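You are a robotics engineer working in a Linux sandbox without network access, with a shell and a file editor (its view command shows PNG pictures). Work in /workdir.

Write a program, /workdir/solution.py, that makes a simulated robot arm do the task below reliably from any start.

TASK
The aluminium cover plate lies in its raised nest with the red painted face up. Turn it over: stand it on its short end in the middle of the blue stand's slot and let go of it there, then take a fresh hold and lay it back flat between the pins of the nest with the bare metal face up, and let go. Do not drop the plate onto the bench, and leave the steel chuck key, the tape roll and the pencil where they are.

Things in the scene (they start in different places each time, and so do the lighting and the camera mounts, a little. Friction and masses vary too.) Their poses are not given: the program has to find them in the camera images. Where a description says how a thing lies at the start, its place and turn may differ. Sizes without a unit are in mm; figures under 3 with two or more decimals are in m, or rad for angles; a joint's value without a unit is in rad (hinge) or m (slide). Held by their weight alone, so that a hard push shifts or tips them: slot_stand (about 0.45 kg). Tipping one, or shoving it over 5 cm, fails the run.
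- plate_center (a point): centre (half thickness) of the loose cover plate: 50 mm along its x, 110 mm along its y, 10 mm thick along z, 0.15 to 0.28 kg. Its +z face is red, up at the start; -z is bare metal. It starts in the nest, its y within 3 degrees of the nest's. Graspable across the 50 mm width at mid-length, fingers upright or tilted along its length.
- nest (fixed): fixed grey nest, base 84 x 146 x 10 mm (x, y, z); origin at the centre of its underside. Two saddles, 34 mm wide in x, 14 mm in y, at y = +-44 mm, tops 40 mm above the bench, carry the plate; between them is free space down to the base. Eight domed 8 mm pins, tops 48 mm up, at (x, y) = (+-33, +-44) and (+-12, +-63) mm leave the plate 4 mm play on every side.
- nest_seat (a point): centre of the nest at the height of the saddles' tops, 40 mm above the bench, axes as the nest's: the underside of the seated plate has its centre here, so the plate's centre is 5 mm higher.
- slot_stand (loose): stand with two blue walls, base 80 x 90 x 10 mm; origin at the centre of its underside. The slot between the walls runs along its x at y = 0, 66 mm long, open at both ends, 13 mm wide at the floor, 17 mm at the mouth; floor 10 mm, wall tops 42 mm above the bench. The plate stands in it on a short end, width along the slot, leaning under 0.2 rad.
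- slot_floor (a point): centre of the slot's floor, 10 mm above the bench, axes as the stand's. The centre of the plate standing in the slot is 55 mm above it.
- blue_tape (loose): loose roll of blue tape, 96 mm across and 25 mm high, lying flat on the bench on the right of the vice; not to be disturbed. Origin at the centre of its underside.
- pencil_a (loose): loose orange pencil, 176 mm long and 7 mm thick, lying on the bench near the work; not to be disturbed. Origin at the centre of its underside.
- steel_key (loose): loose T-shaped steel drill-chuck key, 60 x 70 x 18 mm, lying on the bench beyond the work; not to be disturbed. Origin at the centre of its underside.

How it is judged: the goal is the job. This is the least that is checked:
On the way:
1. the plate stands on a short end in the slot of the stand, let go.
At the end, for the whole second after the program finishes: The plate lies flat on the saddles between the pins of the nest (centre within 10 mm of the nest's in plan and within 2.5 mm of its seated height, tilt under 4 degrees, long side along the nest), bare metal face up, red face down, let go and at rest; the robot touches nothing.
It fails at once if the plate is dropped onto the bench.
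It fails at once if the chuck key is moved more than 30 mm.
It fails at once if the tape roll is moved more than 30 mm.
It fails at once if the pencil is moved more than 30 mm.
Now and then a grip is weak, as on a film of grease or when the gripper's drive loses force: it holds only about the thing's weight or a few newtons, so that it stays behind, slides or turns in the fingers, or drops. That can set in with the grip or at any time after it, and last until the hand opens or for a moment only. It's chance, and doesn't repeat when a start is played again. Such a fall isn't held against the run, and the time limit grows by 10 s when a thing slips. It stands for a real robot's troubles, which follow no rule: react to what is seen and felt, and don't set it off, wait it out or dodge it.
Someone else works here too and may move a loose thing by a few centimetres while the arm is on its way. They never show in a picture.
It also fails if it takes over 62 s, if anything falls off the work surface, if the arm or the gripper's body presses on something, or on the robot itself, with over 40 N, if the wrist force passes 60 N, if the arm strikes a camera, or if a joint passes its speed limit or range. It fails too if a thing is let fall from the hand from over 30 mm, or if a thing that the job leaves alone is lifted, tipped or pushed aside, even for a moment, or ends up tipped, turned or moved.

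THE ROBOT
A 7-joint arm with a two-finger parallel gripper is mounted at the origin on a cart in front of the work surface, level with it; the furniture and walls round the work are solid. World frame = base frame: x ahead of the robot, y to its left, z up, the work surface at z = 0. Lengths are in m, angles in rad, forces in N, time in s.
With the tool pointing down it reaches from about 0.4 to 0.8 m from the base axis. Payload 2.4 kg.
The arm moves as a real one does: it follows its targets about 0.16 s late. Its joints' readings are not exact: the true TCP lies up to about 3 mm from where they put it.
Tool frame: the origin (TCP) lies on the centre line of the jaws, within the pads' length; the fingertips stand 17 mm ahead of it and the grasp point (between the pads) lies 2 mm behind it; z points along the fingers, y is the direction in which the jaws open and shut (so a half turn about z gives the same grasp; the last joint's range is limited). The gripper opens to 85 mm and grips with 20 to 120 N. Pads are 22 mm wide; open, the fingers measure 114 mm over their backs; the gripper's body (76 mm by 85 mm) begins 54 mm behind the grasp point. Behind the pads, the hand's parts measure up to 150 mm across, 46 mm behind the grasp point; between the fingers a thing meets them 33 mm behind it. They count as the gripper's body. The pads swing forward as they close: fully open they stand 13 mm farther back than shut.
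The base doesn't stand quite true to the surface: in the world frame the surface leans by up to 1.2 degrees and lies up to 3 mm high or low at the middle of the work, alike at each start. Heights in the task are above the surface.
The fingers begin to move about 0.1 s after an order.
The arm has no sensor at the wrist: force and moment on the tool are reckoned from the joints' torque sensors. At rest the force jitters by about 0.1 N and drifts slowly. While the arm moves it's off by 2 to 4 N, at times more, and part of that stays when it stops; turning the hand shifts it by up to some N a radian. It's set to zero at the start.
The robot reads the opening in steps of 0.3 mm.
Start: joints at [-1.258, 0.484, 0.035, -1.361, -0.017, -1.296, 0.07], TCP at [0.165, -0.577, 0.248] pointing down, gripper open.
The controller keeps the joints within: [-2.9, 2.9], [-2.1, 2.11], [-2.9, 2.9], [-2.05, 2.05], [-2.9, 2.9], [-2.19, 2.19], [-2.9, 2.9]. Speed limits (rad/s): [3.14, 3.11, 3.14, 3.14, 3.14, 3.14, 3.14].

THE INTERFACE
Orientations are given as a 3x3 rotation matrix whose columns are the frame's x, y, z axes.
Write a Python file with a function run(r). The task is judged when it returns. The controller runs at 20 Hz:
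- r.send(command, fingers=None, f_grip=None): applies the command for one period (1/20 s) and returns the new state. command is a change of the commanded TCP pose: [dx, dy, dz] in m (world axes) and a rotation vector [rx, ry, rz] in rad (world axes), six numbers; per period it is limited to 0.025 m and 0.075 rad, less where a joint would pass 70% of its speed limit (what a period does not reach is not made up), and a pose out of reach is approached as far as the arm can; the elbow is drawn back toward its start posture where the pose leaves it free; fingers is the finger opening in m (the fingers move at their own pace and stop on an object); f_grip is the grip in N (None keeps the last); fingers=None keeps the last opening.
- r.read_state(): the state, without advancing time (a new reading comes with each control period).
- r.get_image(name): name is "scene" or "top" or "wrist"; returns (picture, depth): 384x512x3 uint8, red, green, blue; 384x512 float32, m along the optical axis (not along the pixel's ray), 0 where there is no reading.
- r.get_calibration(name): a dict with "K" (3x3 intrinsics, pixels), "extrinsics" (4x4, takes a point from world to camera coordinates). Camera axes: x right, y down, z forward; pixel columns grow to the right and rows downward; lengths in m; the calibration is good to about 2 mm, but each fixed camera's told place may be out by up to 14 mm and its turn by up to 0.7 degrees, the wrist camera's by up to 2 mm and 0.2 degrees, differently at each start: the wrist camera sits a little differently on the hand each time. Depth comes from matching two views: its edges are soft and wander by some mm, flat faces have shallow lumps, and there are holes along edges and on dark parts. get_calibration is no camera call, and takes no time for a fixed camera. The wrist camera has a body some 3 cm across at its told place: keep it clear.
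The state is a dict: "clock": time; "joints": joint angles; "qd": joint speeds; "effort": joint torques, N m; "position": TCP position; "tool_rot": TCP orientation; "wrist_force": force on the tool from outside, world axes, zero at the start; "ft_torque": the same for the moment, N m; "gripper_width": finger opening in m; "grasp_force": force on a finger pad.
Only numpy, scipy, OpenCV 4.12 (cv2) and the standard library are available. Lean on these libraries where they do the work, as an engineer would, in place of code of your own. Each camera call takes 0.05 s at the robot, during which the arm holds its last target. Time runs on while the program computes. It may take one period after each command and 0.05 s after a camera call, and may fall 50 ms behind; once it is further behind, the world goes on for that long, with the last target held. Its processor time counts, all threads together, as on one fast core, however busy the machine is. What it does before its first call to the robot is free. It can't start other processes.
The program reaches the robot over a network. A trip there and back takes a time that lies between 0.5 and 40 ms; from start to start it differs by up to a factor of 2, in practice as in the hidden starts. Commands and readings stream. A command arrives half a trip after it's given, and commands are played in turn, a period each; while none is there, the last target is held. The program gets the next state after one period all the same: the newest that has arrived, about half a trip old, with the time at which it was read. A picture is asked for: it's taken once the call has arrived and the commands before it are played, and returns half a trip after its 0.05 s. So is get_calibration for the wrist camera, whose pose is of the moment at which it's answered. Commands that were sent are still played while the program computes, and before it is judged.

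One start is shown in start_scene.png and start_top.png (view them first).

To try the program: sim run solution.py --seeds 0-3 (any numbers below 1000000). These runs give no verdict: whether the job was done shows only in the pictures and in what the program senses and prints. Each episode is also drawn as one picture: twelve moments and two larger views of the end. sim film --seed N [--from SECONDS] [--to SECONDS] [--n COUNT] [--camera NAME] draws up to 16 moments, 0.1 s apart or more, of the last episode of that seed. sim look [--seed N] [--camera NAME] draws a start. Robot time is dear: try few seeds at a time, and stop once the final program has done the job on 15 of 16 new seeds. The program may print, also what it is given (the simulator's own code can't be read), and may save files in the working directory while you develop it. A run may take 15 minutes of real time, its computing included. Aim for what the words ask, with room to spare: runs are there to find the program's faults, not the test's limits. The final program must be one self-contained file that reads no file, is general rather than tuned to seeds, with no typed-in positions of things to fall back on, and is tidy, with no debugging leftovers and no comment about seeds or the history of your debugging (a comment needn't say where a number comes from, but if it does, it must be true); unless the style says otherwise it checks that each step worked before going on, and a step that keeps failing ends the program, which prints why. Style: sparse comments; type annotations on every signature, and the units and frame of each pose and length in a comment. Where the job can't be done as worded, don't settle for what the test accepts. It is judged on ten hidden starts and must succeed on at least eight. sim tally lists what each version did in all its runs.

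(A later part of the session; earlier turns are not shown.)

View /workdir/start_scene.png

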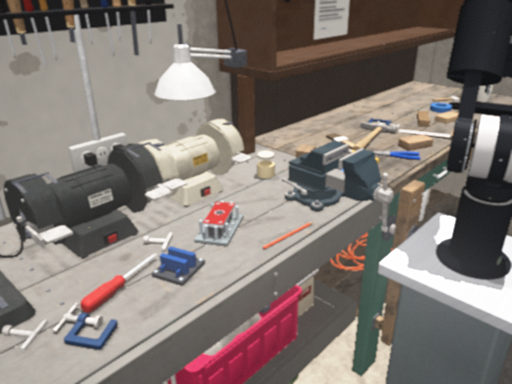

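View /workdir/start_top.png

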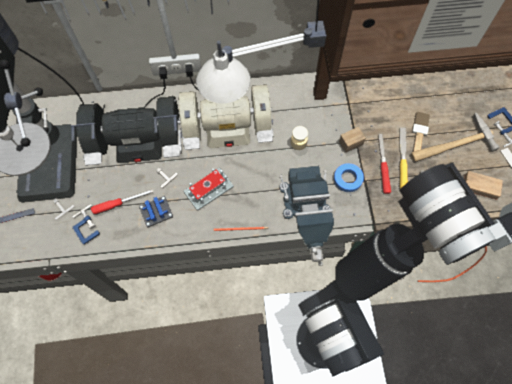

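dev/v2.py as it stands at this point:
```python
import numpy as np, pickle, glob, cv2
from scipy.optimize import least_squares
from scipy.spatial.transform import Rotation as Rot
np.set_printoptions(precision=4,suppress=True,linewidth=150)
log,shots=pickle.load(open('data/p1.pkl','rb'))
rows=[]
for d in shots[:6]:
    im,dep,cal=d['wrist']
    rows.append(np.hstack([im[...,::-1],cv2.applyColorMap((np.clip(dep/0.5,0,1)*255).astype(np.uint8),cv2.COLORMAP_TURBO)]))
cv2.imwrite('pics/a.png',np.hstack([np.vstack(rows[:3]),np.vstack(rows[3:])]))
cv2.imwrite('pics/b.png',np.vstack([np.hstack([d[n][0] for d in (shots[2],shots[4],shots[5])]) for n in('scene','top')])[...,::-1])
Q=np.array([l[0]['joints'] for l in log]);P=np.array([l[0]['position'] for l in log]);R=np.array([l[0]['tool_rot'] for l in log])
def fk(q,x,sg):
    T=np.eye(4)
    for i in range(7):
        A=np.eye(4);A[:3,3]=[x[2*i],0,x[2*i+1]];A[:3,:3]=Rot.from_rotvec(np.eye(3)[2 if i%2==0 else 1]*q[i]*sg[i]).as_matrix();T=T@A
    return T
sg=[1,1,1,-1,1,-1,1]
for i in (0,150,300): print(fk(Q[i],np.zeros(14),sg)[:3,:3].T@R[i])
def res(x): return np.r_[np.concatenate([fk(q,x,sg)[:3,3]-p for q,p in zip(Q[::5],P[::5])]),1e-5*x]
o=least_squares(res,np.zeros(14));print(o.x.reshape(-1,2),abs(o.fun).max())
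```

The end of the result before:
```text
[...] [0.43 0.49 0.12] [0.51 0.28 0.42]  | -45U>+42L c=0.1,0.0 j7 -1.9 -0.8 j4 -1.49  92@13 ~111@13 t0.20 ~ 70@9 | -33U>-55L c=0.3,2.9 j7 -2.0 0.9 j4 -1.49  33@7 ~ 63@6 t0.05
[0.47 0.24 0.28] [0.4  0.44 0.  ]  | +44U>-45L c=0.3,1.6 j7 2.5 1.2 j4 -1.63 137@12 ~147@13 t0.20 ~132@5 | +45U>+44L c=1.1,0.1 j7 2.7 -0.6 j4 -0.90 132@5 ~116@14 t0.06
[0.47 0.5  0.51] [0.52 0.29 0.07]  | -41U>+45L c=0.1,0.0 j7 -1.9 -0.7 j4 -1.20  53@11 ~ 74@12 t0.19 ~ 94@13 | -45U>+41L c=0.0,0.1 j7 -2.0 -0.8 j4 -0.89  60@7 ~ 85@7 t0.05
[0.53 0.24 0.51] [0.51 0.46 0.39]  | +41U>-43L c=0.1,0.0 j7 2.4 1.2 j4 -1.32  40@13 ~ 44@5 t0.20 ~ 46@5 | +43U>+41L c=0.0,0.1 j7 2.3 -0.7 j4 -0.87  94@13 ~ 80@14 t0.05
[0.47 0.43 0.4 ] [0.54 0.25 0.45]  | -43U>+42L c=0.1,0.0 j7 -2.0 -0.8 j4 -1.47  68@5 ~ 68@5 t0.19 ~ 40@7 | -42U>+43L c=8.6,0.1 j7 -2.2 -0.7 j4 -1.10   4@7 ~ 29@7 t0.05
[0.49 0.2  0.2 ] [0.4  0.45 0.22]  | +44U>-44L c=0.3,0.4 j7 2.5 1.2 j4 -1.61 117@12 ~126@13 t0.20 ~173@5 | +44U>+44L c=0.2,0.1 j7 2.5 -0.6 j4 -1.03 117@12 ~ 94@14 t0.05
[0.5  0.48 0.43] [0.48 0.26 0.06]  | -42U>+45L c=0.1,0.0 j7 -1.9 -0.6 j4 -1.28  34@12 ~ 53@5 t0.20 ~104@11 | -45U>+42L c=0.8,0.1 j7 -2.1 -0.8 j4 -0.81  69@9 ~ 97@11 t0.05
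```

```bash
cd /workdir; cat > dev/hook.py <<'E'


_run = run
def run(r):
    import pickle, time, traceback
    log=[];shots=[]
    class P:
        def read_state(s): return r.read_state()
        def send(s,c,f=None,g=None):
            c,f,g=tamper(log,c,f,g)
            st=r.send(c,f,g);log.append((st,np.array(c),f));return st
        def get_image(s,n):
            o=r.get_image(n);shots.append({'n':n,'im':o,'s':r.read_state()});return o
        def get_calibration(s,n):
            o=r.get_calibration(n);shots[-1]['cal']=o;return o
    def fmt(T): return str(np.round(T[:3,3]*1000,1))+str(np.round(Rotation.from_matrix(T[:3,:3]).as_euler('xyz',degrees=True),1))
    ri=Scene.rests_in
    def rests(self,kind,plate):
        o=ri(self,kind,plate);F=self.stand if kind=='slot' else self.nest
        import sys
        if sys._getframe(1).f_code.co_name in('seat','finished') and np.linalg.norm(F[:2,3]-plate[:2,3])<.05: print('      %.1f'%r.read_state()['clock'],sys._getframe(1).f_code.co_name,kind,o,fmt(relative(F,plate)),'at',fmt(F))
        return o
    Scene.rests_in=rests
    try: _run(P())
    except Exception: traceback.print_exc(file=__import__('sys').stdout)
    f='/workdir/data/r_%d.pkl'%(time.time()*1000%1e9);print(f)
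    pickle.dump((log,shots),open(f,'wb'))
def tamper(log,c,f,g): return c,f,g
E
cat > dev/go.sh <<'E'
cat /workdir/solution.py /workdir/dev/hook.py $2 > /workdir/dev/run.py; cd /workdir; sim run dev/run.py --seeds $1
E
sh dev/go.sh 0-1
```

```text
seed 0: ran (34.39 s, 1.16 s of it while the program computed)
  peaks (forces smoothed over 0.04 s; joint_speed as a share of its limit): {'wrist_N': 5.92, 'joint_speed': 0.38}
  printed:
          17.3 seat slot True [-0.7 -0.6 67. ][ 9.000e+01 -1.000e-01 -1.796e+02] at [491.6 426.3   6.5][  -0.8    0.5 -155.7]
          19.0 finished slot True [-1.4 -0.3 65.3][ 8.990e+01 -1.000e-01  1.798e+02] at [491.4 426.3   6.5][  -0.8    0.5 -155.3]
     18.9 s  the plate stands in the slot, let go
          31.1 seat nest True [ 0.1 -0.1 45. ][179.1   0.  180. ] at [483.4 211.5   3.1][ 0.9 -0.3  6. ]
          33.0 finished nest True [ 0.1  0.5 44.9][179.9  -0.4 179.8] at [482.7 211.7   3. ][ 0.9 -0.3  5.9]
     32.9 s  done: the plate lies in the nest, bare face up
    /workdir/data/r_218909267.pkl
seed 1: ran (31.42 s, 0.64 s of it while the program computed)
  peaks (forces smoothed over 0.04 s; joint_speed as a share of its limit): {'wrist_N': 9.49, 'joint_speed': 0.43}
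  printed:
          15.9 seat slot True [ 0.2  0.8 65.5][-9.0e+01 -1.0e-01 -1.8e+02] at [440.8 289.6   2.7][-7.000e-01  1.000e-01 -1.639e+02]
          17.6 finished slot True [-0.1  0.6 65.5][-89.8   0.5 179.9] at [440.1 289.7   2.4][-7.000e-01  1.000e-01 -1.637e+02]
     17.6 s  the plate stands in the slot, let go
          28.4 seat nest True [-0.6 -0.1 45. ][-1.79e+02 -1.00e-01  2.00e-01] at [421.3 492.3   5.9][ 0.7 -0.3 30.1]
          30.0 finished nest True [-0.7  0.3 45. ][-1.798e+02  4.000e-01  1.000e-01] at [421.1 492.3   5.6][ 0.7 -0.3 30.2]
     30.0 s  done: the plate lies in the nest, bare face up
    /workdir/data/r_218907644.pkl
seed 0 drawn, picture: /workdir/pics/film_11_0.png
seed 1 drawn, picture: /workdir/pics/film_11_1.png
2 run
```

View /workdir/pics/film_11_0.png

```bash
cd /workdir; cat > dev/show.py <<'E'
import sys,pickle,cv2,numpy as np
log,shots=pickle.load(open(sys.argv[1],'rb'))
ims=[]
for i,d in enumerate(shots):
    if d['n']!='wrist':continue
    im=d['im'][0][...,::-1].copy();cv2.putText(im,'%d t=%.1f'%(i,d['s']['clock']),(5,20),0,.7,(0,255,255),2);ims.append(im)
while len(ims)%4: ims.append(0*im)
cv2.imwrite('pics/a.png',np.vstack([np.hstack(ims[i:i+4]) for i in range(0,len(ims),4)]))
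E
cat > dev/tr.py <<'E'
import sys,pickle,numpy as np
np.set_printoptions(precision=1,suppress=True,linewidth=170)
log,shots=pickle.load(open(sys.argv[1],'rb'))
for s,c,f in log[::int(sys.argv[4]) if len(sys.argv)>4 else 1]:
    if float(sys.argv[2])<=s['clock']<=float(sys.argv[3]): print('%.2f'%s['clock'],s['position']*1000,'cmd',c[:3]*1000,'F',s['wrist_force'],'w %.1f g %.0f j3 %.2f j7 %.2f'%(s['gripper_width']*1000,s['grasp_force'],s['joints'][2],s['joints'][6]))
E
python3 dev/show.py data/r_218909267.pkl; python3 dev/tr.py data/r_218909267.pkl 14 18.3 2;python3 dev/tr.py data/r_218907644.pkl 26 29.3; python3 dev/tr.py data/r_218907644.pkl 7 11 2
```

View /workdir/pics/a.png

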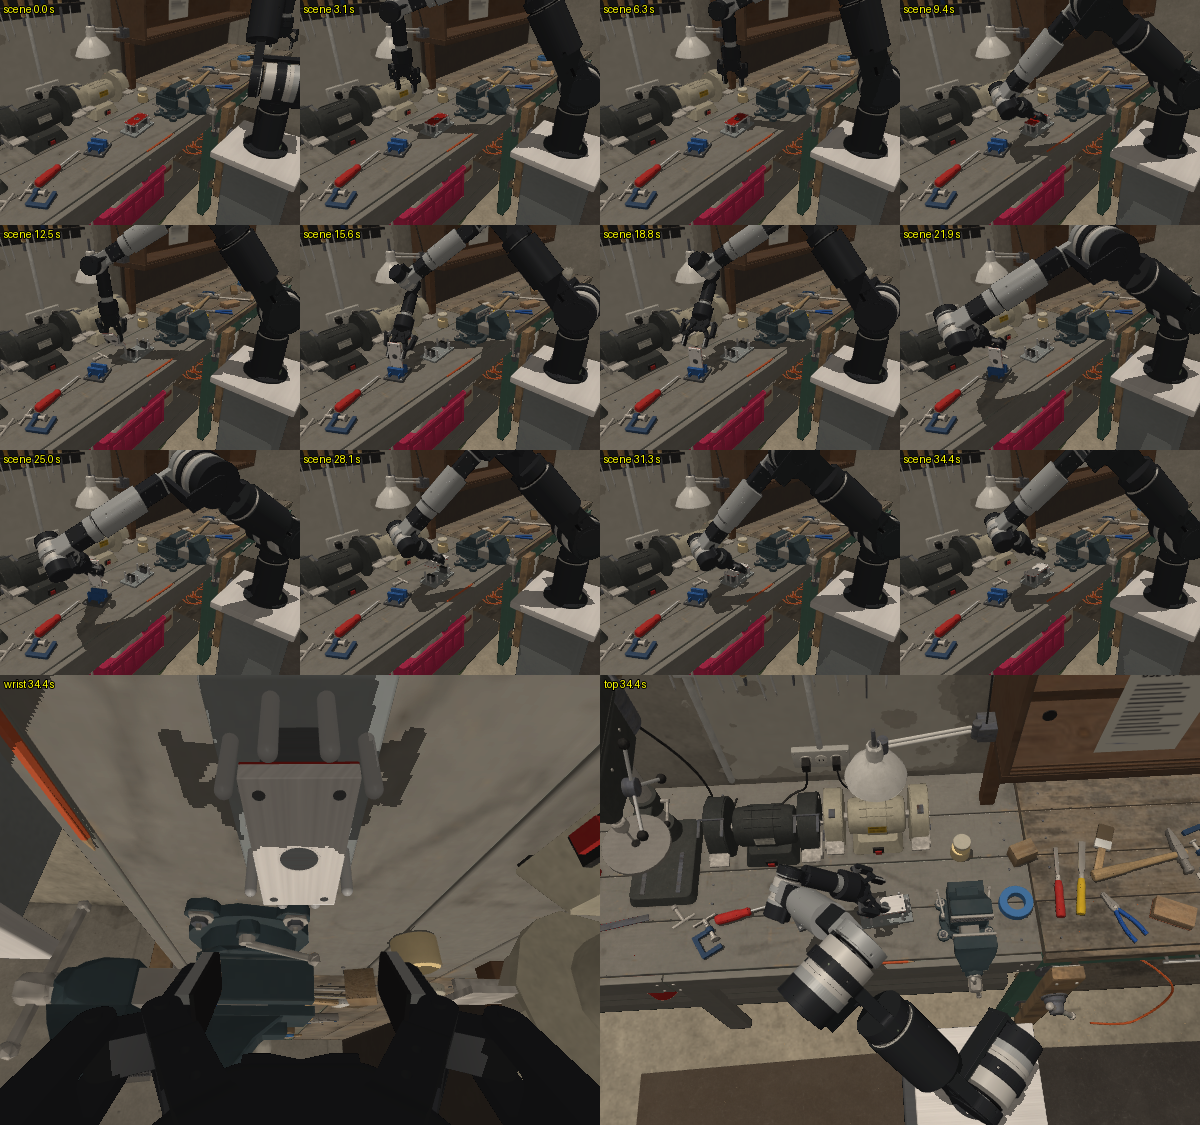

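```text
14.01 [490.4 425.7 127. ] cmd [0. 0. 0.] F [-2.2 -0.4  0.4] w 48.5 g 72 j3 0.41 j7 1.26
14.11 [490.1 425.7 126.9] cmd [0. 0. 0.] F [-2.4 -0.3  0.3] w 48.5 g 72 j3 0.41 j7 1.26
14.31 [490.6 425.8 127.2] cmd [ 0.   0.  -0.7] F [-2.6 -0.3  0.5] w 48.5 g 72 j3 0.41 j7 1.26
14.41 [490.5 425.9 126.8] cmd [ 0.1  0.  -2. ] F [-2.1 -0.8  0.8] w 48.5 g 72 j3 0.41 j7 1.26
14.51 [491.1 426.  124.7] cmd [ 0.1  0.  -2.2] F [-2.1 -0.9  1.4] w 48.5 g 72 j3 0.41 j7 1.25
14.61 [492.2 426.2 121.1] cmd [ 0.1  0.  -2.2] F [-1.2 -1.3  0.4] w 48.5 g 72 j3 0.40 j7 1.24
14.71 [492.  426.  116.3] cmd [ 0.1  0.  -2. ] F [-1.9 -0.1 -0.5] w 48.5 g 72 j3 0.40 j7 1.24
14.81 [491.9 425.9 111.7] cmd [ 0.   0.  -0.7] F [-0.8 -0.2  0.8] w 48.5 g 72 j3 0.40 j7 1.23
14.91 [491.9 425.9 108.5] cmd [ 0.   0.  -0.1] F [-0.5 -1.1 -0. ] w 48.5 g 72 j3 0.40 j7 1.22
15.01 [492.  425.9 107.4] cmd [ 0.   0.  -0.8] F [-0.9 -0.3  0.2] w 48.5 g 72 j3 0.40 j7 1.22
15.11 [492.2 426.  106.6] cmd [ 0.   0.  -1.2] F [-1.4 -0.7  1.1] w 48.5 g 72 j3 0.40 j7 1.22
15.21 [492.3 426.  104.8] cmd [ 0.   0.  -1.2] F [-1.5 -1.2  1.8] w 48.5 g 72 j3 0.40 j7 1.22
15.31 [492.  425.9 102.3] cmd [ 0.   0.  -1.2] F [-0.7 -1.6  0.8] w 48.5 g 72 j3 0.40 j7 1.21
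15.41 [492.  425.9  99.7] cmd [ 0.   0.  -1.2] F [-1.7 -1.2 -0.1] w 48.5 g 72 j3 0.40 j7 1.21
15.51 [492.  425.9  97.2] cmd [ 0.   0.  -1.2] F [-2.  -1.   0.2] w 48.5 g 72 j3 0.40 j7 1.21
15.61 [492.  425.9  94.8] cmd [ 0.   0.  -1.2] F [-0.6 -1.   0.4] w 48.5 g 72 j3 0.40 j7 1.20
15.71 [492.  425.9  92.3] cmd [ 0.   0.  -1.2] F [1.  0.2 0.7] w 48.5 g 72 j3 0.40 j7 1.20
15.81 [492.  425.9  89.9] cmd [ 0.   0.  -1.2] F [-0.3  0.1 -0.3] w 48.5 g 72 j3 0.39 j7 1.20
15.91 [492.  425.9  87.4] cmd [ 0.   0.  -1.2] F [-1.6  1.   0.1] w 48.5 g 72 j3 0.39 j7 1.19
16.01 [492.  425.9  85. ] cmd [ 0.   0.  -1.2] F [-1.4  1.3  0.7] w 48.5 g 72 j3 0.39 j7 1.19
16.11 [492.  425.9  82.5] cmd [ 0.   0.  -1.2] F [-1.4  0.9  0.5] w 48.5 g 72 j3 0.39 j7 1.19
16.21 [492.  425.9  80. ] cmd [ 0.   0.  -1.1] F [-1.2  0.2  0.3] w 48.5 g 72 j3 0.39 j7 1.18
16.31 [492.  425.9  77.7] cmd [ 0.   0.  -0.4] F [-1.9  0.   1. ] w 48.5 g 72 j3 0.39 j7 1.18
16.41 [491.9 425.9  76. ] cmd [ 0.   0.  -0.4] F [-2.1  0.   0.6] w 48.5 g 72 j3 0.39 j7 1.18
16.51 [492.  425.9  75.2] cmd [ 0.   0.  -0.4] F [-1.1  0.4  0.4] w 48.5 g 72 j3 0.39 j7 1.18
16.61 [492.  425.9  74.5] cmd [ 0.   0.  -0.4] F [-1.1  0.5  0.4] w 48.5 g 72 j3 0.39 j7 1.18
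16.71 [492.  425.9  73.7] cmd [ 0.   0.  -0.4] F [-1.7  0.9  0.1] w 48.5 g 72 j3 0.39 j7 1.17
16.81 [492.  425.9  72.9] cmd [ 0.   0.  -0.4] F [-1.3  0.5 -0.4] w 48.5 g 72 j3 0.39 j7 1.17
16.91 [491.9 426.2  72.8] cmd [0.6 0.3 1.9] F [-0.3 -1.4  7.7] w 48.5 g 73 j3 0.39 j7 1.17
17.01 [491.9 426.2  72.8] cmd [0. 0. 0.] F [-0.4 -1.6  7.6] w 48.5 g 73 j3 0.39 j7 1.17
17.11 [491.9 426.2  72.8] cmd [0. 0. 0.] F [-0.5 -0.9  6.4] w 48.5 g 73 j3 0.39 j7 1.17
17.21 [491.9 426.2  72.8] cmd [0. 0. 0.] F [-1.5 -0.6  5.5] w 48.5 g 73 j3 0.39 j7 1.17
17.41 [492.1 426.2  72.9] cmd [0. 0. 0.] F [-1.5 -0.7  2.8] w 48.5 g 73 j3 0.39 j7 1.17
17.51 [492.3 426.2  72.9] cmd [0. 0. 0.] F [-1.4 -1.5  1.3] w 61.6 g 0 j3 0.39 j7 1.17
17.61 [492.6 426.1  72.9] cmd [0. 0. 0.] F [-1.8 -1.1  0.7] w 73.7 g 0 j3 0.39 j7 1.17
17.71 [492.6 426.1  72.9] cmd [0. 0. 0.] F [-2.  -1.1  0.6] w 74.0 g 0 j3 0.39 j7 1.17
17.81 [492.7 426.1  72.9] cmd [-0.  -0.   1.6] F [-2.1 -0.8  0.6] w 74.0 g 0 j3 0.39 j7 1.17
17.91 [492.3 426.   73.8] cmd [-0.  -0.   4.4] F [-1.3 -0.8 -0.3] w 74.0 g 0 j3 0.39 j7 1.17
18.01 [492.1 425.9  79.1] cmd [-0.  -0.   4.9] F [-0.2 -0.5  1.4] w 74.0 g 0 j3 0.39 j7 1.18
18.11 [492.4 426.   88.3] cmd [-0.  -0.   4.9] F [-0.6 -0.2  1.7] w 74.0 g 0 j3 0.39 j7 1.19
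18.21 [492.6 426.1  98.5] cmd [-0.  -0.   4.9] F [-2.6 -0.6  0.6] w 74.0 g 0 j3 0.39 j7 1.20
26.02 [421.8 493.3  94.5] cmd [0. 0. 0.] F [-2.5  5.1 -5. ] w 48.8 g 72 j3 -0.14 j7 -0.81
26.07 [421.9 493.3  94.5] cmd [0. 0. 0.] F [-2.6  4.9 -5. ] w 48.8 g 72 j3 -0.14 j7 -0.81
26.18 [422.  493.1  93.9] cmd [ 0.  -0.  -0.2] F [-3.3  5.5 -5.5] w 48.8 g 72 j3 -0.14 j7 -0.81
26.23 [422.  493.   93.7] cmd [ 0.  -0.  -0.8] F [-2.9  5.6 -5.6] w 48.8 g 72 j3 -0.14 j7 -0.81
26.28 [422.  493.   93.4] cmd [ 0.  -0.1 -1.6] F [-2.9  5.3 -5.2] w 48.8 g 72 j3 -0.14 j7 -0.81
26.33 [421.9 492.9  92.9] cmd [ 0.1 -0.1 -2.2] F [-2.3  5.6 -5.1] w 48.8 g 72 j3 -0.14 j7 -0.81
26.38 [421.8 492.8  91.9] cmd [ 0.1 -0.1 -2.4] F [-2.9  5.3 -4.9] w 48.8 g 72 j3 -0.14 j7 -0.81
26.43 [421.8 492.8  90.3] cmd [ 0.1 -0.1 -2.4] F [-3.2  4.2 -4.9] w 48.8 g 72 j3 -0.14 j7 -0.81
26.48 [421.9 493.   88.3] cmd [ 0.1 -0.1 -2.4] F [-3.4  5.  -5.4] w 48.8 g 72 j3 -0.14 j7 -0.80
26.53 [422. 493.  86.] cmd [ 0.1 -0.1 -2.4] F [-3.   4.  -5.2] w 48.8 g 72 j3 -0.14 j7 -0.80
26.58 [422.1 493.   83.6] cmd [ 0.1 -0.1 -2.4] F [-3.1  4.7 -4.9] w 48.8 g 72 j3 -0.14 j7 -0.80
26.63 [422.2 493.1  81.2] cmd [ 0.1 -0.1 -2.4] F [-3.5  5.2 -4.2] w 48.8 g 72 j3 -0.14 j7 -0.80
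26.68 [422.3 493.1  78.8] cmd [ 0.1 -0.1 -2.4] F [-2.9  5.  -3.8] w 48.8 g 72 j3 -0.14 j7 -0.80
26.73 [422.3 493.1  76.5] cmd [ 0.1 -0.1 -2.4] F [-3.4  4.3 -3.9] w 48.8 g 72 j3 -0.14 j7 -0.79
26.78 [422.4 493.1  74.2] cmd [ 0.1 -0.1 -2.4] F [-3.5  4.3 -3.5] w 48.8 g 72 j3 -0.14 j7 -0.79
26.83 [422.4 493.1  71.9] cmd [ 0.1 -0.1 -2.2] F [-3.4  5.2 -3.4] w 48.8 g 72 j3 -0.14 j7 -0.79
26.88 [422.4 493.1  69.5] cmd [ 0.  -0.1 -1.6] F [-2.8  5.1 -4.8] w 48.8 g 72 j3 -0.14 j7 -0.79
26.93 [422.3 493.   67.3] cmd [ 0.  -0.  -0.8] F [-3.2  4.8 -5.4] w 48.8 g 72 j3 -0.14 j7 -0.79
26.98 [422.4 492.9  65.4] cmd [ 0.  -0.  -0.2] F [-4.3  5.3 -6.1] w 48.8 g 72 j3 -0.14 j7 -0.78
27.03 [422.5 492.7  64. ] cmd [ 0.   0.  -0.1] F [-3.5  6.2 -5.1] w 48.8 g 72 j3 -0.14 j7 -0.78
27.08 [422.5 492.4  63.1] cmd [ 0.   0.  -0.4] F [-3.2  5.2 -4.9] w 48.8 g 72 j3 -0.14 j7 -0.78
27.13 [422.6 492.3  62.5] cmd [ 0.   0.  -0.8] F [-3.   4.5 -5.1] w 48.8 g 72 j3 -0.14 j7 -0.78
27.18 [422.6 492.4  62.1] cmd [ 0.  0. -1.] F [-3.4  4.5 -5. ] w 48.8 g 72 j3 -0.14 j7 -0.78
27.23 [422.6 492.4  61.6] cmd [ 0.  -0.  -1.1] F [-3.1  4.6 -5.2] w 48.8 g 72 j3 -0.14 j7 -0.78
27.28 [422.6 492.5  60.8] cmd [ 0.   0.  -1.1] F [-3.3  4.7 -5.6] w 48.8 g 72 j3 -0.14 j7 -0.78
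27.33 [422.6 492.5  59.8] cmd [ 0.   0.  -1.1] F [-3.2  4.8 -5.3] w 48.8 g 72 j3 -0.14 j7 -0.78
27.38 [422.6 492.5  58.7] cmd [ 0.  0. -1.] F [-3.6  6.1 -5.6] w 48.8 g 72 j3 -0.14 j7 -0.78
27.43 [422.6 492.3  57.4] cmd [ 0.   0.  -0.8] F [-3.7  5.8 -5.1] w 48.8 g 72 j3 -0.14 j7 -0.78
27.48 [422.5 492.2  56.2] cmd [ 0.   0.  -0.4] F [-3.7  4.4 -5.5] w 48.8 g 72 j3 -0.14 j7 -0.78
27.53 [422.5 492.1  55.2] cmd [ 0.   0.  -0.1] F [-4.3  5.  -5.4] w 48.8 g 72 j3 -0.14 j7 -0.78
27.58 [422.4 492.1  54.5] cmd [ 0.   0.  -0.4] F [-4.3  5.3 -5.1] w 48.8 g 72 j3 -0.14 j7 -0.78
27.63 [422.4 492.1  54.1] cmd [ 0.   0.  -0.4] F [-3.9  5.1 -5.1] w 48.8 g 72 j3 -0.14 j7 -0.78
27.68 [422.5 492.1  53.8] cmd [ 0.   0.  -0.4] F [-3.9  4.9 -4.5] w 48.8 g 72 j3 -0.14 j7 -0.78
27.73 [422.5 492.1  53.4] cmd [ 0.   0.  -0.4] F [-3.8  5.3 -4.3] w 48.8 g 72 j3 -0.14 j7 -0.78
27.78 [422.5 492.2  53.1] cmd [ 0.   0.  -0.4] F [-3.9  5.4 -4.1] w 48.8 g 72 j3 -0.14 j7 -0.78
27.83 [422.5 492.2  52.7] cmd [ 0.   0.  -0.4] F [-3.6  5.5 -4.2] w 48.8 g 72 j3 -0.14 j7 -0.78
27.88 [422.5 492.2  52.3] cmd [ 0.   0.  -0.4] F [-3.5  5.8 -4.6] w 48.8 g 72 j3 -0.14 j7 -0.77
27.93 [422.4 492.1  51.9] cmd [ 0.   0.  -0.4] F [-3.7  6.1 -4.8] w 48.8 g 72 j3 -0.14 j7 -0.77
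27.98 [422.5 492.1  51.6] cmd [ 0.   0.  -0.4] F [-3.6  7.  -1.5] w 48.8 g 73 j3 -0.14 j7 -0.77
28.03 [422.5 492.1  51.5] cmd [-0.3 -0.1 -0.2] F [-3.4  7.6  0.9] w 48.8 g 73 j3 -0.14 j7 -0.77
28.08 [422.5 492.1  51.5] cmd [0. 0. 0.] F [-3.4  8.6  4.9] w 48.8 g 74 j3 -0.14 j7 -0.77
28.13 [422.5 492.1  51.5] cmd [0. 0. 0.] F [-4.5  7.9  6.3] w 48.8 g 74 j3 -0.14 j7 -0.77
28.18 [422.5 492.1  51.5] cmd [0. 0. 0.] F [-4.8  7.9  6.5] w 48.8 g 74 j3 -0.14 j7 -0.77
28.23 [422.5 492.1  51.5] cmd [0. 0. 0.] F [-4.9  7.9  6.6] w 48.8 g 74 j3 -0.14 j7 -0.77
28.28 [422.5 492.1  51.5] cmd [0. 0. 0.] F [-4.9  7.9  6.8] w 48.8 g 74 j3 -0.14 j7 -0.77
28.33 [422.5 492.1  51.5] cmd [0. 0. 0.] F [-4.8  7.8  6.7] w 48.8 g 74 j3 -0.14 j7 -0.77
28.43 [422.5 492.1  51.5] cmd [0. 0. 0.] F [-4.9  7.7  6.8] w 48.8 g 74 j3 -0.14 j7 -0.77
28.48 [422.5 492.1  51.5] cmd [0. 0. 0.] F [-4.8  7.7  6.9] w 48.8 g 74 j3 -0.14 j7 -0.77
28.53 [422.5 491.9  51. ] cmd [0. 0. 0.] F [-3.3  5.8 -2.8] w 54.7 g 0 j3 -0.14 j7 -0.77
28.58 [422.4 491.8  50.5] cmd [0. 0. 0.] F [-3.3  5.7 -2.9] w 61.9 g 0 j3 -0.14 j7 -0.77
28.63 [422.4 491.6  50.1] cmd [0. 0. 0.] F [-3.1  5.7 -3.2] w 68.9 g 0 j3 -0.14 j7 -0.77
28.68 [422.3 491.5  49.9] cmd [0. 0. 0.] F [-3.3  6.  -3.2] w 73.7 g 0 j3 -0.14 j7 -0.77
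28.73 [422.3 491.5  49.8] cmd [0. 0. 0.] F [-3.1  6.1 -3.4] w 74.0 g 0 j3 -0.14 j7 -0.77
28.78 [422.4 491.5  49.8] cmd [0. 0. 0.] F [-2.6  5.7 -3.1] w 74.0 g 0 j3 -0.14 j7 -0.77
28.83 [422.3 491.6  49.8] cmd [0.  0.  0.4] F [-3.1  6.  -3.5] w 74.0 g 0 j3 -0.14 j7 -0.77
28.88 [422.4 491.6  49.8] cmd [0.  0.  1.7] F [-2.9  5.9 -3.5] w 74.0 g 0 j3 -0.14 j7 -0.77
28.93 [422.3 491.6  49.8] cmd [0.  0.  3.3] F [-2.8  6.1 -3.7] w 74.0 g 0 j3 -0.14 j7 -0.77
28.98 [422.2 491.8  50. ] cmd [0.  0.  4.6] F [-2.6  6.1 -4.1] w 74.0 g 0 j3 -0.14 j7 -0.78
29.03 [421.9 491.8  51.6] cmd [0. 0. 5.] F [-2.6  6.5 -3.9] w 74.0 g 0 j3 -0.14 j7 -0.78
29.08 [421.8 491.7  54.9] cmd [0. 0. 5.] F [-2.2  6.6 -3.3] w 74.0 g 0 j3 -0.14 j7 -0.78
29.13 [421.9 491.7  59.5] cmd [0. 0. 5.] F [-2.5  7.  -4.1] w 74.0 g 0 j3 -0.14 j7 -0.78
29.18 [422.1 491.7  64.7] cmd [0. 0. 5.] F [-3.4  5.9 -3.6] w 74.0 g 0 j3 -0.14 j7 -0.79
29.23 [422.2 491.9  70.1] cmd [0. 0. 5.] F [-3.5  5.4 -3.5] w 74.0 g 0 j3 -0.14 j7 -0.79
29.28 [422.3 492.1  75.5] cmd [0. 0. 5.] F [-4.1  5.9 -2.1] w 74.0 g 0 j3 -0.14 j7 -0.79
7.03 [416.5 493.5 121.6] cmd [ 0.  -0.  -0.4] F [-0.3  3.7  1.5] w 74.0 g 0 j3 0.54 j7 -1.82
7.13 [416.8 493.5 121.5] cmd [ 0.2 -0.1 -3.1] F [-1.   3.3  2.1] w 74.0 g 0 j3 0.53 j7 -1.82
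7.23 [416.9 493.4 119.1] cmd [ 0.3 -0.1 -4.7] F [-1.4  2.7  2.3] w 74.0 g 0 j3 0.53 j7 -1.83
7.33 [417.5 493.2 111.8] cmd [ 0.3 -0.1 -4.7] F [-2.7  3.   2.7] w 74.0 g 0 j3 0.52 j7 -1.84
7.43 [418.  492.9 102.3] cmd [ 0.3 -0.1 -4.7] F [-3.3  2.9  1.1] w 74.0 g 0 j3 0.52 j7 -1.85
7.53 [418.6 492.7  92.6] cmd [ 0.3 -0.1 -4.3] F [-3.1  3.2  1.7] w 74.0 g 0 j3 0.51 j7 -1.86
7.63 [419.2 492.5  83.6] cmd [ 0.1 -0.  -1.6] F [-0.5  2.5  1.1] w 74.0 g 0 j3 0.51 j7 -1.88
7.73 [419.4 492.4  77.2] cmd [ 0.   0.  -0.2] F [-0.9  2.9  2.1] w 74.0 g 0 j3 0.50 j7 -1.89
7.83 [419.7 492.4  74.9] cmd [ 0.   0.  -1.2] F [-1.3  2.8  2.7] w 74.0 g 0 j3 0.50 j7 -1.89
7.93 [420.1 492.6  73.8] cmd [ 0.   0.  -1.8] F [-1.3  2.   2.7] w 74.0 g 0 j3 0.49 j7 -1.90
8.03 [420.2 492.7  71.2] cmd [ 0.   0.  -1.8] F [-1.   2.2  3.3] w 74.0 g 0 j3 0.49 j7 -1.90
8.13 [420.1 492.6  67.5] cmd [ 0.   0.  -1.8] F [-1.1  3.   3.2] w 74.0 g 0 j3 0.48 j7 -1.91
8.23 [420.  492.5  63.6] cmd [ 0.   0.  -1.8] F [-1.7  4.1  2.1] w 74.0 g 0 j3 0.48 j7 -1.91
8.33 [420.  492.5  59.9] cmd [ 0.   0.  -1.2] F [-1.5  2.3  2.3] w 74.0 g 0 j3 0.48 j7 -1.92
8.43 [419.9 492.5  56.8] cmd [ 0.   0.  -0.2] F [-2.6  2.9  1. ] w 74.0 g 0 j3 0.47 j7 -1.93
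8.53 [419.8 492.4  55.1] cmd [0. 0. 0.] F [-3.   3.   1.9] w 74.0 g 0 j3 0.47 j7 -1.93
8.63 [420.1 492.5  54.8] cmd [0. 0. 0.] F [-3.1  3.1  2.4] w 74.0 g 0 j3 0.47 j7 -1.93
8.73 [420.3 492.6  54.7] cmd [0. 0. 0.] F [-2.9  2.9  2.1] w 74.0 g 0 j3 0.47 j7 -1.93
8.83 [420.4 492.6  54.6] cmd [0. 0. 0.] F [-3.2  3.1  2.3] w 74.0 g 0 j3 0.46 j7 -1.93
8.93 [420.2 492.6  54.6] cmd [0. 0. 0.] F [-3.3  3.1  2.2] w 68.3 g 0 j3 0.46 j7 -1.94
9.03 [420.1 492.5  54.6] cmd [0. 0. 0.] F [-3.1  3.1  2.1] w 53.6 g 0 j3 0.46 j7 -1.94
9.13 [420.6 492.5  55. ] cmd [0. 0. 0.] F [-2.9  1.5  6.2] w 48.8 g 73 j3 0.45 j7 -1.94
9.23 [420.6 492.5  55. ] cmd [-0.  -0.   1.3] F [-1.8  0.5  8. ] w 48.8 g 73 j3 0.45 j7 -1.94
9.33 [420.4 492.4  55.1] cmd [-0.1 -0.   3.6] F [-2.7  2.5 -0.5] w 48.5 g 72 j3 0.45 j7 -1.94
9.43 [419.5 492.1  58.6] cmd [-0.1 -0.   3.9] F [-1.8  2.2 -1.8] w 48.5 g 72 j3 0.45 j7 -1.94
9.53 [419.  492.2  65.9] cmd [-0.1 -0.   3.9] F [-2.5  3.4 -1.2] w 48.5 g 72 j3 0.44 j7 -1.93
9.63 [418.9 492.3  74.3] cmd [-0.1 -0.   3.9] F [-2.9  2.9 -0.6] w 48.5 g 72 j3 0.44 j7 -1.92
9.73 [419.1 492.5  82.5] cmd [-0.1 -0.   3.9] F [-2.1  3.6 -0.2] w 48.5 g 72 j3 0.44 j7 -1.91
9.83 [419.1 492.5  90.4] cmd [-0.1 -0.   3.9] F [-3.2  2.3 -1.4] w 48.5 g 72 j3 0.44 j7 -1.90
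9.93 [418.9 492.4  98.1] cmd [-0.1 -0.   2.6] F [-3.4  2.6 -2.2] w 48.5 g 72 j3 0.43 j7 -1.90
10.03 [418.9 492.5 104.9] cmd [-0.  -0.   0.3] F [-2.1  2.4 -1.5] w 48.5 g 72 j3 0.43 j7 -1.89
10.13 [418.9 492.6 108.6] cmd [0. 0. 0.] F [-1.4  2.2 -0.7] w 48.5 g 72 j3 0.43 j7 -1.89
10.23 [418.7 492.4 109.2] cmd [0. 0. 0.] F [-0.9  2.1 -1.4] w 48.5 g 72 j3 0.42 j7 -1.89
10.33 [418.6 492.3 109.2] cmd [0. 0. 0.] F [-1.   2.2 -1.4] w 48.5 g 72 j3 0.42 j7 -1.89
10.54 [418.6 492.3 109.2] cmd [ 0.2 -0.7  0.1] F [-0.9  2.4 -1.2] w 48.5 g 72 j3 0.42 j7 -1.89
10.64 [418.6 491.9 109.3] cmd [ 1.  -3.3  0.2] F [-1.1  2.6 -1.4] w 48.5 g 72 j3 0.42 j7 -1.88
10.74 [419.6 488.  109.2] cmd [ 1.9 -6.6  0.5] F [-0.9  2.8 -1.2] w 48.5 g 72 j3 0.40 j7 -1.86
10.84 [422.2 478.7 109.2] cmd [ 2.1 -8.4  0.6] F [-1.2  5.  -1.5] w 48.5 g 72 j3 0.37 j7 -1.81
10.94 [426.  464.6 109.9] cmd [ 1.8 -8.   0.6] F [-2.1  4.1 -2.5] w 48.5 g 72 j3 0.33 j7 -1.73
```

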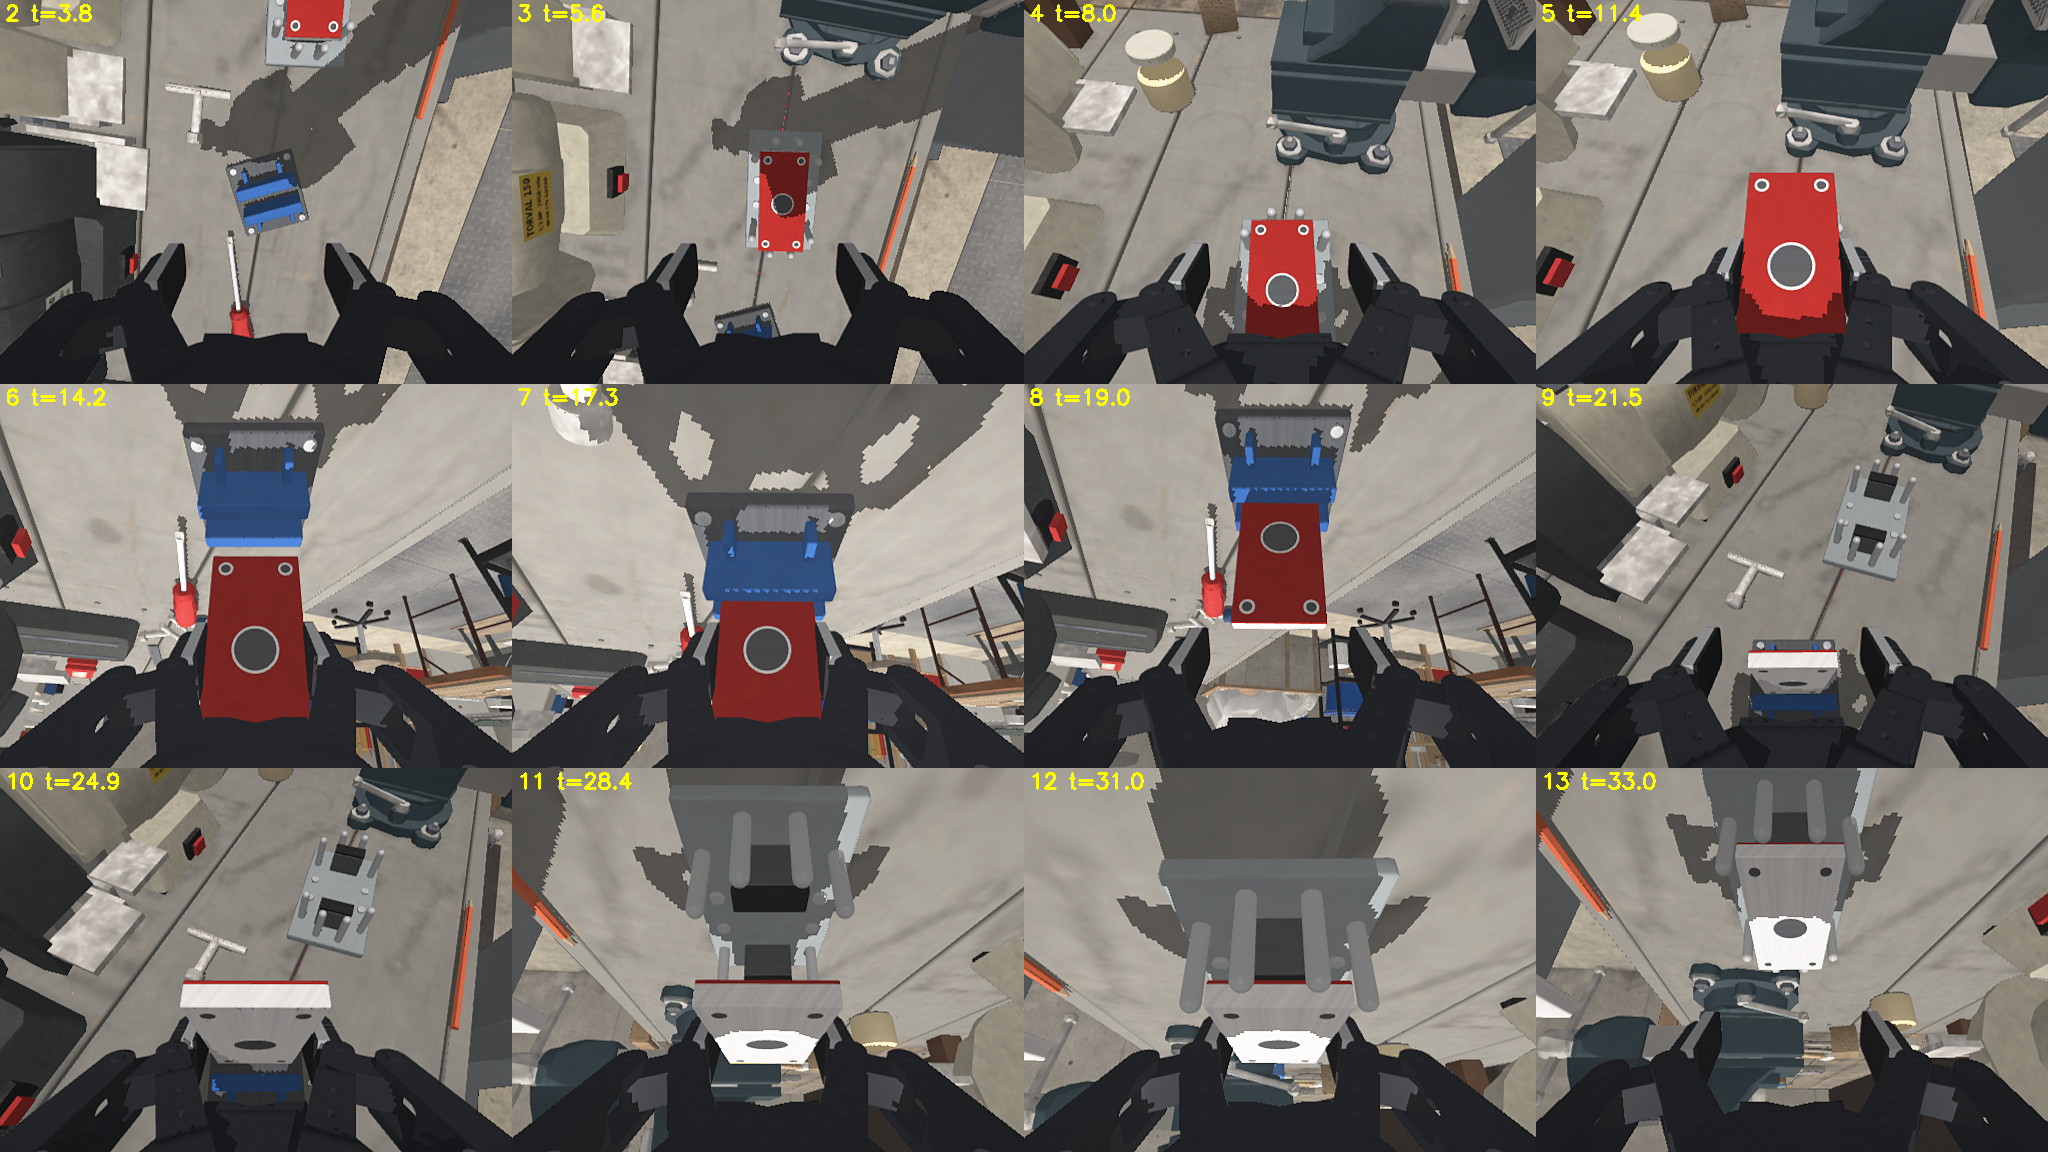

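```bash
cd /workdir; sed -i 's/^_run = run/np.set_printoptions(suppress=True)\n_run = run/' dev/hook.py; sh dev/go.sh 2-7
```

```bash
cd /workdir; cat > dev/t3.py <<'E'
import sys,pickle,glob; sys.path.insert(0,'/workdir')
import numpy as np, solution as S
np.set_printoptions(precision=4,suppress=True,linewidth=170)
A=[];b=[];QQ=[];NN=[]
for f in glob.glob('data/r_*')[:6]:
    log,_=pickle.load(open(f,'rb'));Q=np.array([l[0]['joints'] for l in log]);q0=Q[0]
    F=S.link_frames(Q);ax=np.einsum("nkij,kj->nki",F[:,:7,:3,:3],S.AXES)
    J=np.concatenate([np.cross(ax,F[:,7:,:3,3]-F[:,:7,:3,3]),ax],-1).transpose(0,2,1)
    n=np.linalg.svd(J)[2][:,-1];n*=np.sign(n[:,2:3])
    for i in range(0,len(Q)-6,3):
        A.append(n[i]*(q0-Q[i]));b.append(n[i+3]@(Q[i+5]-Q[i+1])/4)
A=np.array(A);b=np.array(b);w=np.linalg.lstsq(A,b,rcond=None)[0];print(w,b.std(),(A@w-b).std())
E
python3 dev/t3.py
```

```text
seed 2: ran (33.38 s, 0.56 s of it while the program computed)
  peaks (forces smoothed over 0.04 s; joint_speed as a share of its limit): {'wrist_N': 6.03, 'joint_speed': 0.42}; upsets: ['slot_stand was moved 19 mm at 3.6 s']
  printed:
          16.5 seat slot True [-1.7 -0.7 66. ][ 90.2  -1.6 180. ] at [435.6 459.2   6. ][  -0.8   -0.  -172.8]
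          18.2 finished slot True [-1.7 -0.4 65.6][  89.6    0.1 -179.6] at [435.4 459.2   5.5][  -0.8   -0.  -173.1]
     18.1 s  the plate stands in the slot, let go
          30.2 seat nest True [-0.3 -0.2 45.1][179.    0.  179.6] at [426.6 207.1   2.5][ 0.8 -0.1  8. ]
          32.0 finished nest True [-0.   0.3 45.1][ 179.8   -0.1 -180. ] at [426.5 207.2   1.9][ 0.8 -0.1  7.9]
     32.0 s  done: the plate lies in the nest, bare face up
    /workdir/data/r_219021123.pkl
seed 3: ran (32.07 s, 0.65 s of it while the program computed)
  peaks (forces smoothed over 0.04 s; joint_speed as a share of its limit): {'wrist_N': 7.16, 'joint_speed': 0.43}; upsets: ['slot_stand was moved 25 mm at 2.6 s']
  printed:
          16.2 seat slot True [-1.6  0.3 65.6][ -89.9    3.7 -179.8] at [449.5 276.3   2.3][  -0.7    0.  -170.4]
          17.9 finished slot True [-1.1  0.  65.5][ -89.8   -0.2 -179.9] at [449.1 276.4   2.1][  -0.7    0.  -170.1]
     17.8 s  the plate stands in the slot, let go
          29.0 seat nest True [ 0.2 -0.2 45. ][-179.     0.1    0.2] at [399.1 462.7   5.3][ 0.8 -0.1 20.5]
          30.7 finished nest True [ 0.1  0.  45. ][-179.8    0.1    0.2] at [398.8 462.8   5.1][ 0.8 -0.1 20.6]
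     30.6 s  done: the plate lies in the nest, bare face up
    /workdir/data/r_219016274.pkl
seed 4: ran (32.32 s, 0.75 s of it while the program computed)
  peaks (forces smoothed over 0.04 s; joint_speed as a share of its limit): {'wrist_N': 6.93, 'joint_speed': 0.4}
  printed:
          16.8 seat slot True [-0.6 -0.6 66. ][  89.7    1.9 -179.9] at [460.7 416.    3.7][  -0.9    0.1 -169.8]
          18.5 finished slot True [ 0.8 -0.  65.5][  89.8   -0.1 -179.8] at [460.9 416.2   3.4][  -0.9    0.1 -169.5]
     18.4 s  the plate stands in the slot, let go
          29.3 seat nest True [ 0.5 -0.1 44.9][178.9  -0.1  -0.5] at [483.1 263.9   2.4][ 0.9 -0.2  7.8]
          31.0 finished nest True [ 0.5 -0.5 44.9][179.8   0.   -0.3] at [483.  264.1   2.1][ 0.9 -0.2  7.8]
     30.9 s  done: the plate lies in the nest, bare face up
    /workdir/data/r_219015140.pkl
seed 5: ran (25.14 s, 0.53 s of it while the program computed)
  peaks (forces smoothed over 0.04 s; joint_speed as a share of its limit): {'wrist_N': 6.95, 'joint_speed': 0.43}
  printed:
          16.5 seat slot True [-1.3  0.3 66.1][ -90.     2.4 -179.8] at [542.7 251.4   0.6][  -0.9    0.1 -173.3]
          18.2 finished slot True [ 0.1 -0.1 65.2][-89.8   0.4 180. ] at [542.5 251.8   0.5][  -0.9    0.1 -173.3]
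     18.1 s  the plate stands in the slot, let go
     23.6 s  stopped: there is no clear way for the arm
    /workdir/data/r_219004744.pkl
seed 6: ran (32.85 s, 0.67 s of it while the program computed)
  peaks (forces smoothed over 0.04 s; joint_speed as a share of its limit): {'wrist_N': 7.63, 'joint_speed': 0.41}
  printed:
          17.1 seat slot True [-2.  -0.5 66.1][ 89.9  -0.  179.4] at [483.  444.1   6.3][  -0.9    0.2 -165.9]
          18.7 finished slot True [-2.3 -0.  65.3][ 89.9  -0.3 179.5] at [482.8 444.2   6. ][  -0.9    0.2 -166. ]
     18.7 s  the plate stands in the slot, let go
          29.8 seat nest True [ 0.2 -0.3 45. ][178.9  -0.   -0. ] at [470.1 244.6   4.5][ 0.9 -0.3 15.4]
          31.5 finished nest True [ 0.2 -0.8 44.9][179.7   0.4  -0.2] at [470.1 244.7   4.3][ 0.9 -0.3 15.3]
     31.4 s  done: the plate lies in the nest, bare face up
    /workdir/data/r_219067465.pkl
seed 7: ran (31.97 s, 0.49 s of it while the program computed)
  peaks (forces smoothed over 0.04 s; joint_speed as a share of its limit): {'wrist_N': 8.44, 'joint_speed': 0.39}
  printed:
          16.2 seat slot True [-0.3  0.2 66. ][-89.8  -1.8 179.8] at [480.2 252.1   1.5][  -0.6    0.3 -153. ]
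          17.8 finished slot True [-1.  -0.2 65.2][ -89.9    0.3 -179.9] at [480.2 252.3   1.3][  -0.6    0.3 -153. ]
     17.8 s  the plate stands in the slot, let go
          28.9 seat nest True [-0.2  0.1 45.1][-179.7    0.     0.2] at [445.6 461.    5.7][ 0.7 -0.1 11.5]
          30.6 finished nest True [-1.   0.4 44.9][-179.8    0.1    0.1] at [445.6 461.2   5.6][ 0.7 -0.1 11.6]
     30.6 s  done: the plate lies in the nest, bare face up
    /workdir/data/r_219076003.pkl
seed 2 drawn, picture: /workdir/pics/film_17_2.png
seed 3 drawn, picture: /workdir/pics/film_17_3.png
seed 4 drawn, picture: /workdir/pics/film_17_4.png
seed 5 drawn, picture: /workdir/pics/film_17_5.png
seed 6 drawn, picture: /workdir/pics/film_17_6.png
seed 7 drawn, picture: /workdir/pics/film_17_7.png
6 run
```

```text
[0.0006 0.0194 0.0293 0.0331 0.0279 0.0252 0.0001] 0.0034594391701949527 0.0005026705935475941
```

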